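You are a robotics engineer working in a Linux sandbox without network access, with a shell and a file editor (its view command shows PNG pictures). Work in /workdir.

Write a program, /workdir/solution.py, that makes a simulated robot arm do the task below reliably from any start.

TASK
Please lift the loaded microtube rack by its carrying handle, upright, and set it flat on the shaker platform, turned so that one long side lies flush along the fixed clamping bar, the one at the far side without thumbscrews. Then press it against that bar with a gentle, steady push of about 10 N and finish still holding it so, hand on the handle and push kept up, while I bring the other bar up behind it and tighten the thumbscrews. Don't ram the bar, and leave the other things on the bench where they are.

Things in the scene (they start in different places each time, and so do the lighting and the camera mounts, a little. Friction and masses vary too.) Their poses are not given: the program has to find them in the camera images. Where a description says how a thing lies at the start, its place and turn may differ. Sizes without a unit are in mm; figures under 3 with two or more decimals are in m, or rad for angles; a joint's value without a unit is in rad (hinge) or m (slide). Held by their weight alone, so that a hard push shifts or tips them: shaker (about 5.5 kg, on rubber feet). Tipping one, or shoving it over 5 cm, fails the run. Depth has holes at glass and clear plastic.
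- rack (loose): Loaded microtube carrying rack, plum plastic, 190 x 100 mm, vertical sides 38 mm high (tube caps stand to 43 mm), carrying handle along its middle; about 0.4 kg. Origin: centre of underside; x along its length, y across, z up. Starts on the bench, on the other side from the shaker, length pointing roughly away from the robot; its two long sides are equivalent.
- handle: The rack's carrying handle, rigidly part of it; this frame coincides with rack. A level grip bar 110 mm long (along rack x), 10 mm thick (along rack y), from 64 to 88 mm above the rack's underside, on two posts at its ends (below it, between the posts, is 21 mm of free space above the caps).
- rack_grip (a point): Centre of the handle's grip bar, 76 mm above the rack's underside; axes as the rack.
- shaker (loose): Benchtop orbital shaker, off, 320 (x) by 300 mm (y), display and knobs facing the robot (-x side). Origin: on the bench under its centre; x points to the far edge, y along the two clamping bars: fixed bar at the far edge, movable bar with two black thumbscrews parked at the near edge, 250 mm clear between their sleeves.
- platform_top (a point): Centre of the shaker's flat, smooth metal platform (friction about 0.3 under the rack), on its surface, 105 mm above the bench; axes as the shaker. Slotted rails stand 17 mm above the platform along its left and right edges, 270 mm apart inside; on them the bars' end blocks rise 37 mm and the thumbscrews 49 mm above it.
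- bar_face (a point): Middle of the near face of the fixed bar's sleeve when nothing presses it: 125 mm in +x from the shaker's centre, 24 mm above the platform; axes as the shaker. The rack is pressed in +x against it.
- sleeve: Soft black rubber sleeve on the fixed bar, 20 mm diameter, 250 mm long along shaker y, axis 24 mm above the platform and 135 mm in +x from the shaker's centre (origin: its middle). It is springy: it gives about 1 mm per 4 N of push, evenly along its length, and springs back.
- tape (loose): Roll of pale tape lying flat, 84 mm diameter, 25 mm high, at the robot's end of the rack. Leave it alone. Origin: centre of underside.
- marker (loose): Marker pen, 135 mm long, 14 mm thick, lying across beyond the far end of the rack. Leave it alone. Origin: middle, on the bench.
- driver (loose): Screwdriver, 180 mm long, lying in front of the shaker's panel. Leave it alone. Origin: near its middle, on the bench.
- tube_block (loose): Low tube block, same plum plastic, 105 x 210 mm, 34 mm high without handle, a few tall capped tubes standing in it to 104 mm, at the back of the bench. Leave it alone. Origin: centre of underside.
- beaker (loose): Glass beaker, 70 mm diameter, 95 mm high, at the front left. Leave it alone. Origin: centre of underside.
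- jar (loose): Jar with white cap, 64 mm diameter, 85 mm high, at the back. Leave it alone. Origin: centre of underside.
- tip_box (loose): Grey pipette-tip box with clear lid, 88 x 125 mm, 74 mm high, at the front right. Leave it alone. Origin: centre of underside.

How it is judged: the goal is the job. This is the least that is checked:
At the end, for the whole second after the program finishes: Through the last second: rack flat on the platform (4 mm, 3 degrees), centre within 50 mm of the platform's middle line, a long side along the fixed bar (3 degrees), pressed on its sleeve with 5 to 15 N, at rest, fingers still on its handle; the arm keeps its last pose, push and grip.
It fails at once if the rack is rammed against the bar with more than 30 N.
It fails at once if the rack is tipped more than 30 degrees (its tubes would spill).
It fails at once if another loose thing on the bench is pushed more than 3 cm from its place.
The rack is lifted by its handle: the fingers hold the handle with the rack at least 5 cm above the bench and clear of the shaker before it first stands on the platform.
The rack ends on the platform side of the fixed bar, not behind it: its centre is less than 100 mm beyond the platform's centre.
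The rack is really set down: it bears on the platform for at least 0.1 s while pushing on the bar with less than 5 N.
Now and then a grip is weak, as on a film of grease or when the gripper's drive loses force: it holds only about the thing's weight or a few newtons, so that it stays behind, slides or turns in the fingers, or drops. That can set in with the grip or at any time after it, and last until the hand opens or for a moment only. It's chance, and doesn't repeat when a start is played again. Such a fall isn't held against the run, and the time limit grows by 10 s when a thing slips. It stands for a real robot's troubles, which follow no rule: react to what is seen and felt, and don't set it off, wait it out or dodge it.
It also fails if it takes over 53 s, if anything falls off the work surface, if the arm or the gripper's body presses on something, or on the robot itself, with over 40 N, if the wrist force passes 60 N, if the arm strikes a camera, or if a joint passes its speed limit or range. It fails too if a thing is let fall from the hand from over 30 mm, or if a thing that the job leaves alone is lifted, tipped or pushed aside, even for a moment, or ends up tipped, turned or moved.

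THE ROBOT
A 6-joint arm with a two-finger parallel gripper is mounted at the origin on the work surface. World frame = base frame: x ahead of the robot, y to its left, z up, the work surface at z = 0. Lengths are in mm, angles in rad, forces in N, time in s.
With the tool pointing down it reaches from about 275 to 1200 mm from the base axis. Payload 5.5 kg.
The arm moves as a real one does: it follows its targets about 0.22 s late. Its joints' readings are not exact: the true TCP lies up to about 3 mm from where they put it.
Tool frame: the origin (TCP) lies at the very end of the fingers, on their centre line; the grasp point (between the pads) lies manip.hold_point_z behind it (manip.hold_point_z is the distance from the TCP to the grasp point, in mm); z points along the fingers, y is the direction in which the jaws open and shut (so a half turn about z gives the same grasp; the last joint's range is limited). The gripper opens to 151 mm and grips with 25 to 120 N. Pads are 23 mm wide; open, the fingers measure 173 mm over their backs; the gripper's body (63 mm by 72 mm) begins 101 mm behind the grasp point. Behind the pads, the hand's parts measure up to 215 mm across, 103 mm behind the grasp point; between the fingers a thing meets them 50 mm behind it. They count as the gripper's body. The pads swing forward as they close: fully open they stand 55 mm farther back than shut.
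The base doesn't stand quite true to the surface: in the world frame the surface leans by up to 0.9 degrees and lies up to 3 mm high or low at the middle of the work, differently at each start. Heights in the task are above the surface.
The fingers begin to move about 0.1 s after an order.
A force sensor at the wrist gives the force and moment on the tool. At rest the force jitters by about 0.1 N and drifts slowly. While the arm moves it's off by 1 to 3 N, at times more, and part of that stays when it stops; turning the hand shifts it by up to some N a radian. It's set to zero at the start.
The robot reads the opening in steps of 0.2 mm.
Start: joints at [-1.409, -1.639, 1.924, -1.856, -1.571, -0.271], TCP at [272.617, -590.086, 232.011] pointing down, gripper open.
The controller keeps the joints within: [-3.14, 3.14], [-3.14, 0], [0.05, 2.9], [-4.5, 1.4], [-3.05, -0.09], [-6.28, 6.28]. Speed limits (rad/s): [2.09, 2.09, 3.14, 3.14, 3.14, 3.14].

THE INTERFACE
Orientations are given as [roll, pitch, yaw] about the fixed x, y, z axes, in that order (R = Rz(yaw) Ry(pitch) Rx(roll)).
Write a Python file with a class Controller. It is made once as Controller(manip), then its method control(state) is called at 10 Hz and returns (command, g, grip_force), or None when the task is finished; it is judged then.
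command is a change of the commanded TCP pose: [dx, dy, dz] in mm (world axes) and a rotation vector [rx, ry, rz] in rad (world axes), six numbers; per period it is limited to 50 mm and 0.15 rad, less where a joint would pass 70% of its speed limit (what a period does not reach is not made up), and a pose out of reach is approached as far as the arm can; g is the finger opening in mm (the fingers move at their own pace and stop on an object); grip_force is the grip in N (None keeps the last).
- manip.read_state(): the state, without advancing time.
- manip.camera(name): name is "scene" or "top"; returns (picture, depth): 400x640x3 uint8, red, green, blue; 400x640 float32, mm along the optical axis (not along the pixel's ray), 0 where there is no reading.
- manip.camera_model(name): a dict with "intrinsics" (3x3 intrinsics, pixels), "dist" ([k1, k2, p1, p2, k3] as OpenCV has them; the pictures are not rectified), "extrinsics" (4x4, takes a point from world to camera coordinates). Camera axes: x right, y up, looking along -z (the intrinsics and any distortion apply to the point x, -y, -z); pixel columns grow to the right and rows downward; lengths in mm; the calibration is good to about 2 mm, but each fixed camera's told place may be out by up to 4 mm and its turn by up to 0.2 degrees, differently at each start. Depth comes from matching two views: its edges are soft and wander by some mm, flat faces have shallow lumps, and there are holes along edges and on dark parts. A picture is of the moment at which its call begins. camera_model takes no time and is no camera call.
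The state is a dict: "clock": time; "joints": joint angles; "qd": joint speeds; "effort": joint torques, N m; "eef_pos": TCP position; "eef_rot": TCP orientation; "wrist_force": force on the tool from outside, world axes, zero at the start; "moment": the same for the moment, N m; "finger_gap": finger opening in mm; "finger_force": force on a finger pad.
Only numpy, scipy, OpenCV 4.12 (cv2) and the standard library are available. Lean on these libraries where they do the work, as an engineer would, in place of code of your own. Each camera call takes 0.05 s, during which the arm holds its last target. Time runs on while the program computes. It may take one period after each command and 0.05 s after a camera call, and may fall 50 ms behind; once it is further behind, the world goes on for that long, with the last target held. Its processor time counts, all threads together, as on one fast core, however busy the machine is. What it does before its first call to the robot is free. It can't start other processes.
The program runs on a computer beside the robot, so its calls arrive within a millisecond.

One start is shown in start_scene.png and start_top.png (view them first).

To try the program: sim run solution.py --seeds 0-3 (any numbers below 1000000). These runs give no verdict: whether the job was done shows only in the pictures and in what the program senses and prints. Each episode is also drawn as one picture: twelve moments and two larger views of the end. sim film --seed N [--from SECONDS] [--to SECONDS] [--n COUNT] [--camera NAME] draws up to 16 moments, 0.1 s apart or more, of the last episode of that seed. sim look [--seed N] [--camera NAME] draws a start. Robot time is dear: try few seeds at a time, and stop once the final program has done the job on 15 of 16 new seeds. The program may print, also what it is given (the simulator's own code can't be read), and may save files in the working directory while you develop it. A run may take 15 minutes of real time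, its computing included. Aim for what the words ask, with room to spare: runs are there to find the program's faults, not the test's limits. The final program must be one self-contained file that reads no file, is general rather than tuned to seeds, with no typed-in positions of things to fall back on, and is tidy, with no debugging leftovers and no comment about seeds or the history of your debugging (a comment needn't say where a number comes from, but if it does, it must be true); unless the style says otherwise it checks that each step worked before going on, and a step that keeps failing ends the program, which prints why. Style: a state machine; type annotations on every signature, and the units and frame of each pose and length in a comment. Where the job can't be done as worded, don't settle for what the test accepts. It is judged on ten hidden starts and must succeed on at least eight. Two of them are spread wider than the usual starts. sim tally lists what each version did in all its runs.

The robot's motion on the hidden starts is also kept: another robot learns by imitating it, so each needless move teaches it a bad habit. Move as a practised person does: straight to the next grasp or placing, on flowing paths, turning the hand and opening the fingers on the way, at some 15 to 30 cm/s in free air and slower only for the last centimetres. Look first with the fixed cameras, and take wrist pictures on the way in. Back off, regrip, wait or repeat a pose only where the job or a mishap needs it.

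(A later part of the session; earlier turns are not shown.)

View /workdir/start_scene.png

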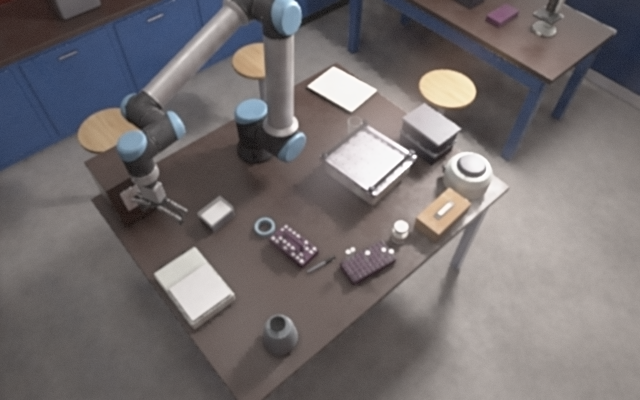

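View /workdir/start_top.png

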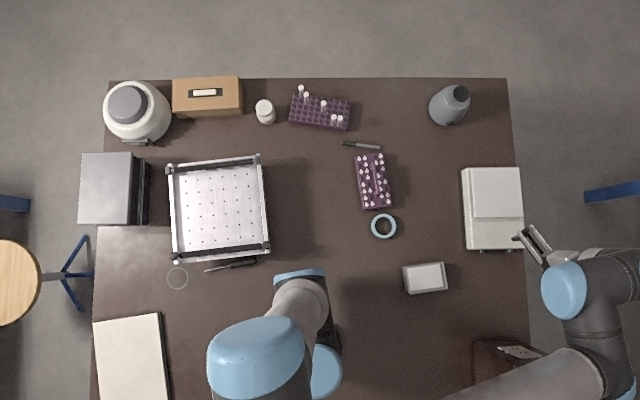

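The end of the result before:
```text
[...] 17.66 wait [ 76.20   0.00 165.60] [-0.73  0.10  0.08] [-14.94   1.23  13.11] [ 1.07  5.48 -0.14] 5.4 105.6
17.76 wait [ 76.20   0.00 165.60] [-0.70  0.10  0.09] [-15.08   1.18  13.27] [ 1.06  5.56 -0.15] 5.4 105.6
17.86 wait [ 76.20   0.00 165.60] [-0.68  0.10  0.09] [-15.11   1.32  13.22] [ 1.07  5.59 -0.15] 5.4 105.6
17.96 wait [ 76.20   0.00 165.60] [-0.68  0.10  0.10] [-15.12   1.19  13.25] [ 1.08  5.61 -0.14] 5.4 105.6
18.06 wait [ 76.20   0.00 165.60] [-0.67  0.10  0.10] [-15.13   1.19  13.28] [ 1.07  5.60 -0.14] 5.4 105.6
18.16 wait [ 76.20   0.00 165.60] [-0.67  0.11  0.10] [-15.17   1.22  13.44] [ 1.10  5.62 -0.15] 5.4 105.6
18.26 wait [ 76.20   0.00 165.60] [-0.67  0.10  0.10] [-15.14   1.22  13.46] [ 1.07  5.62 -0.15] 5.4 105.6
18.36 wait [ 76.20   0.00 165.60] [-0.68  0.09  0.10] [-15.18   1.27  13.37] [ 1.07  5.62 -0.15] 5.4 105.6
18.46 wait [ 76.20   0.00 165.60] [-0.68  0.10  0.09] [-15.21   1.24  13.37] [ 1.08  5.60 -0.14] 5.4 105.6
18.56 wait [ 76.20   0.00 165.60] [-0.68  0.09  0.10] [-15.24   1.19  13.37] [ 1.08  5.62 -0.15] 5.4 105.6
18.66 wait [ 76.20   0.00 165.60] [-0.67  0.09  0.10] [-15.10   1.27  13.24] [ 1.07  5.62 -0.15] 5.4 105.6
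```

View /workdir/pics/film_13_0.png

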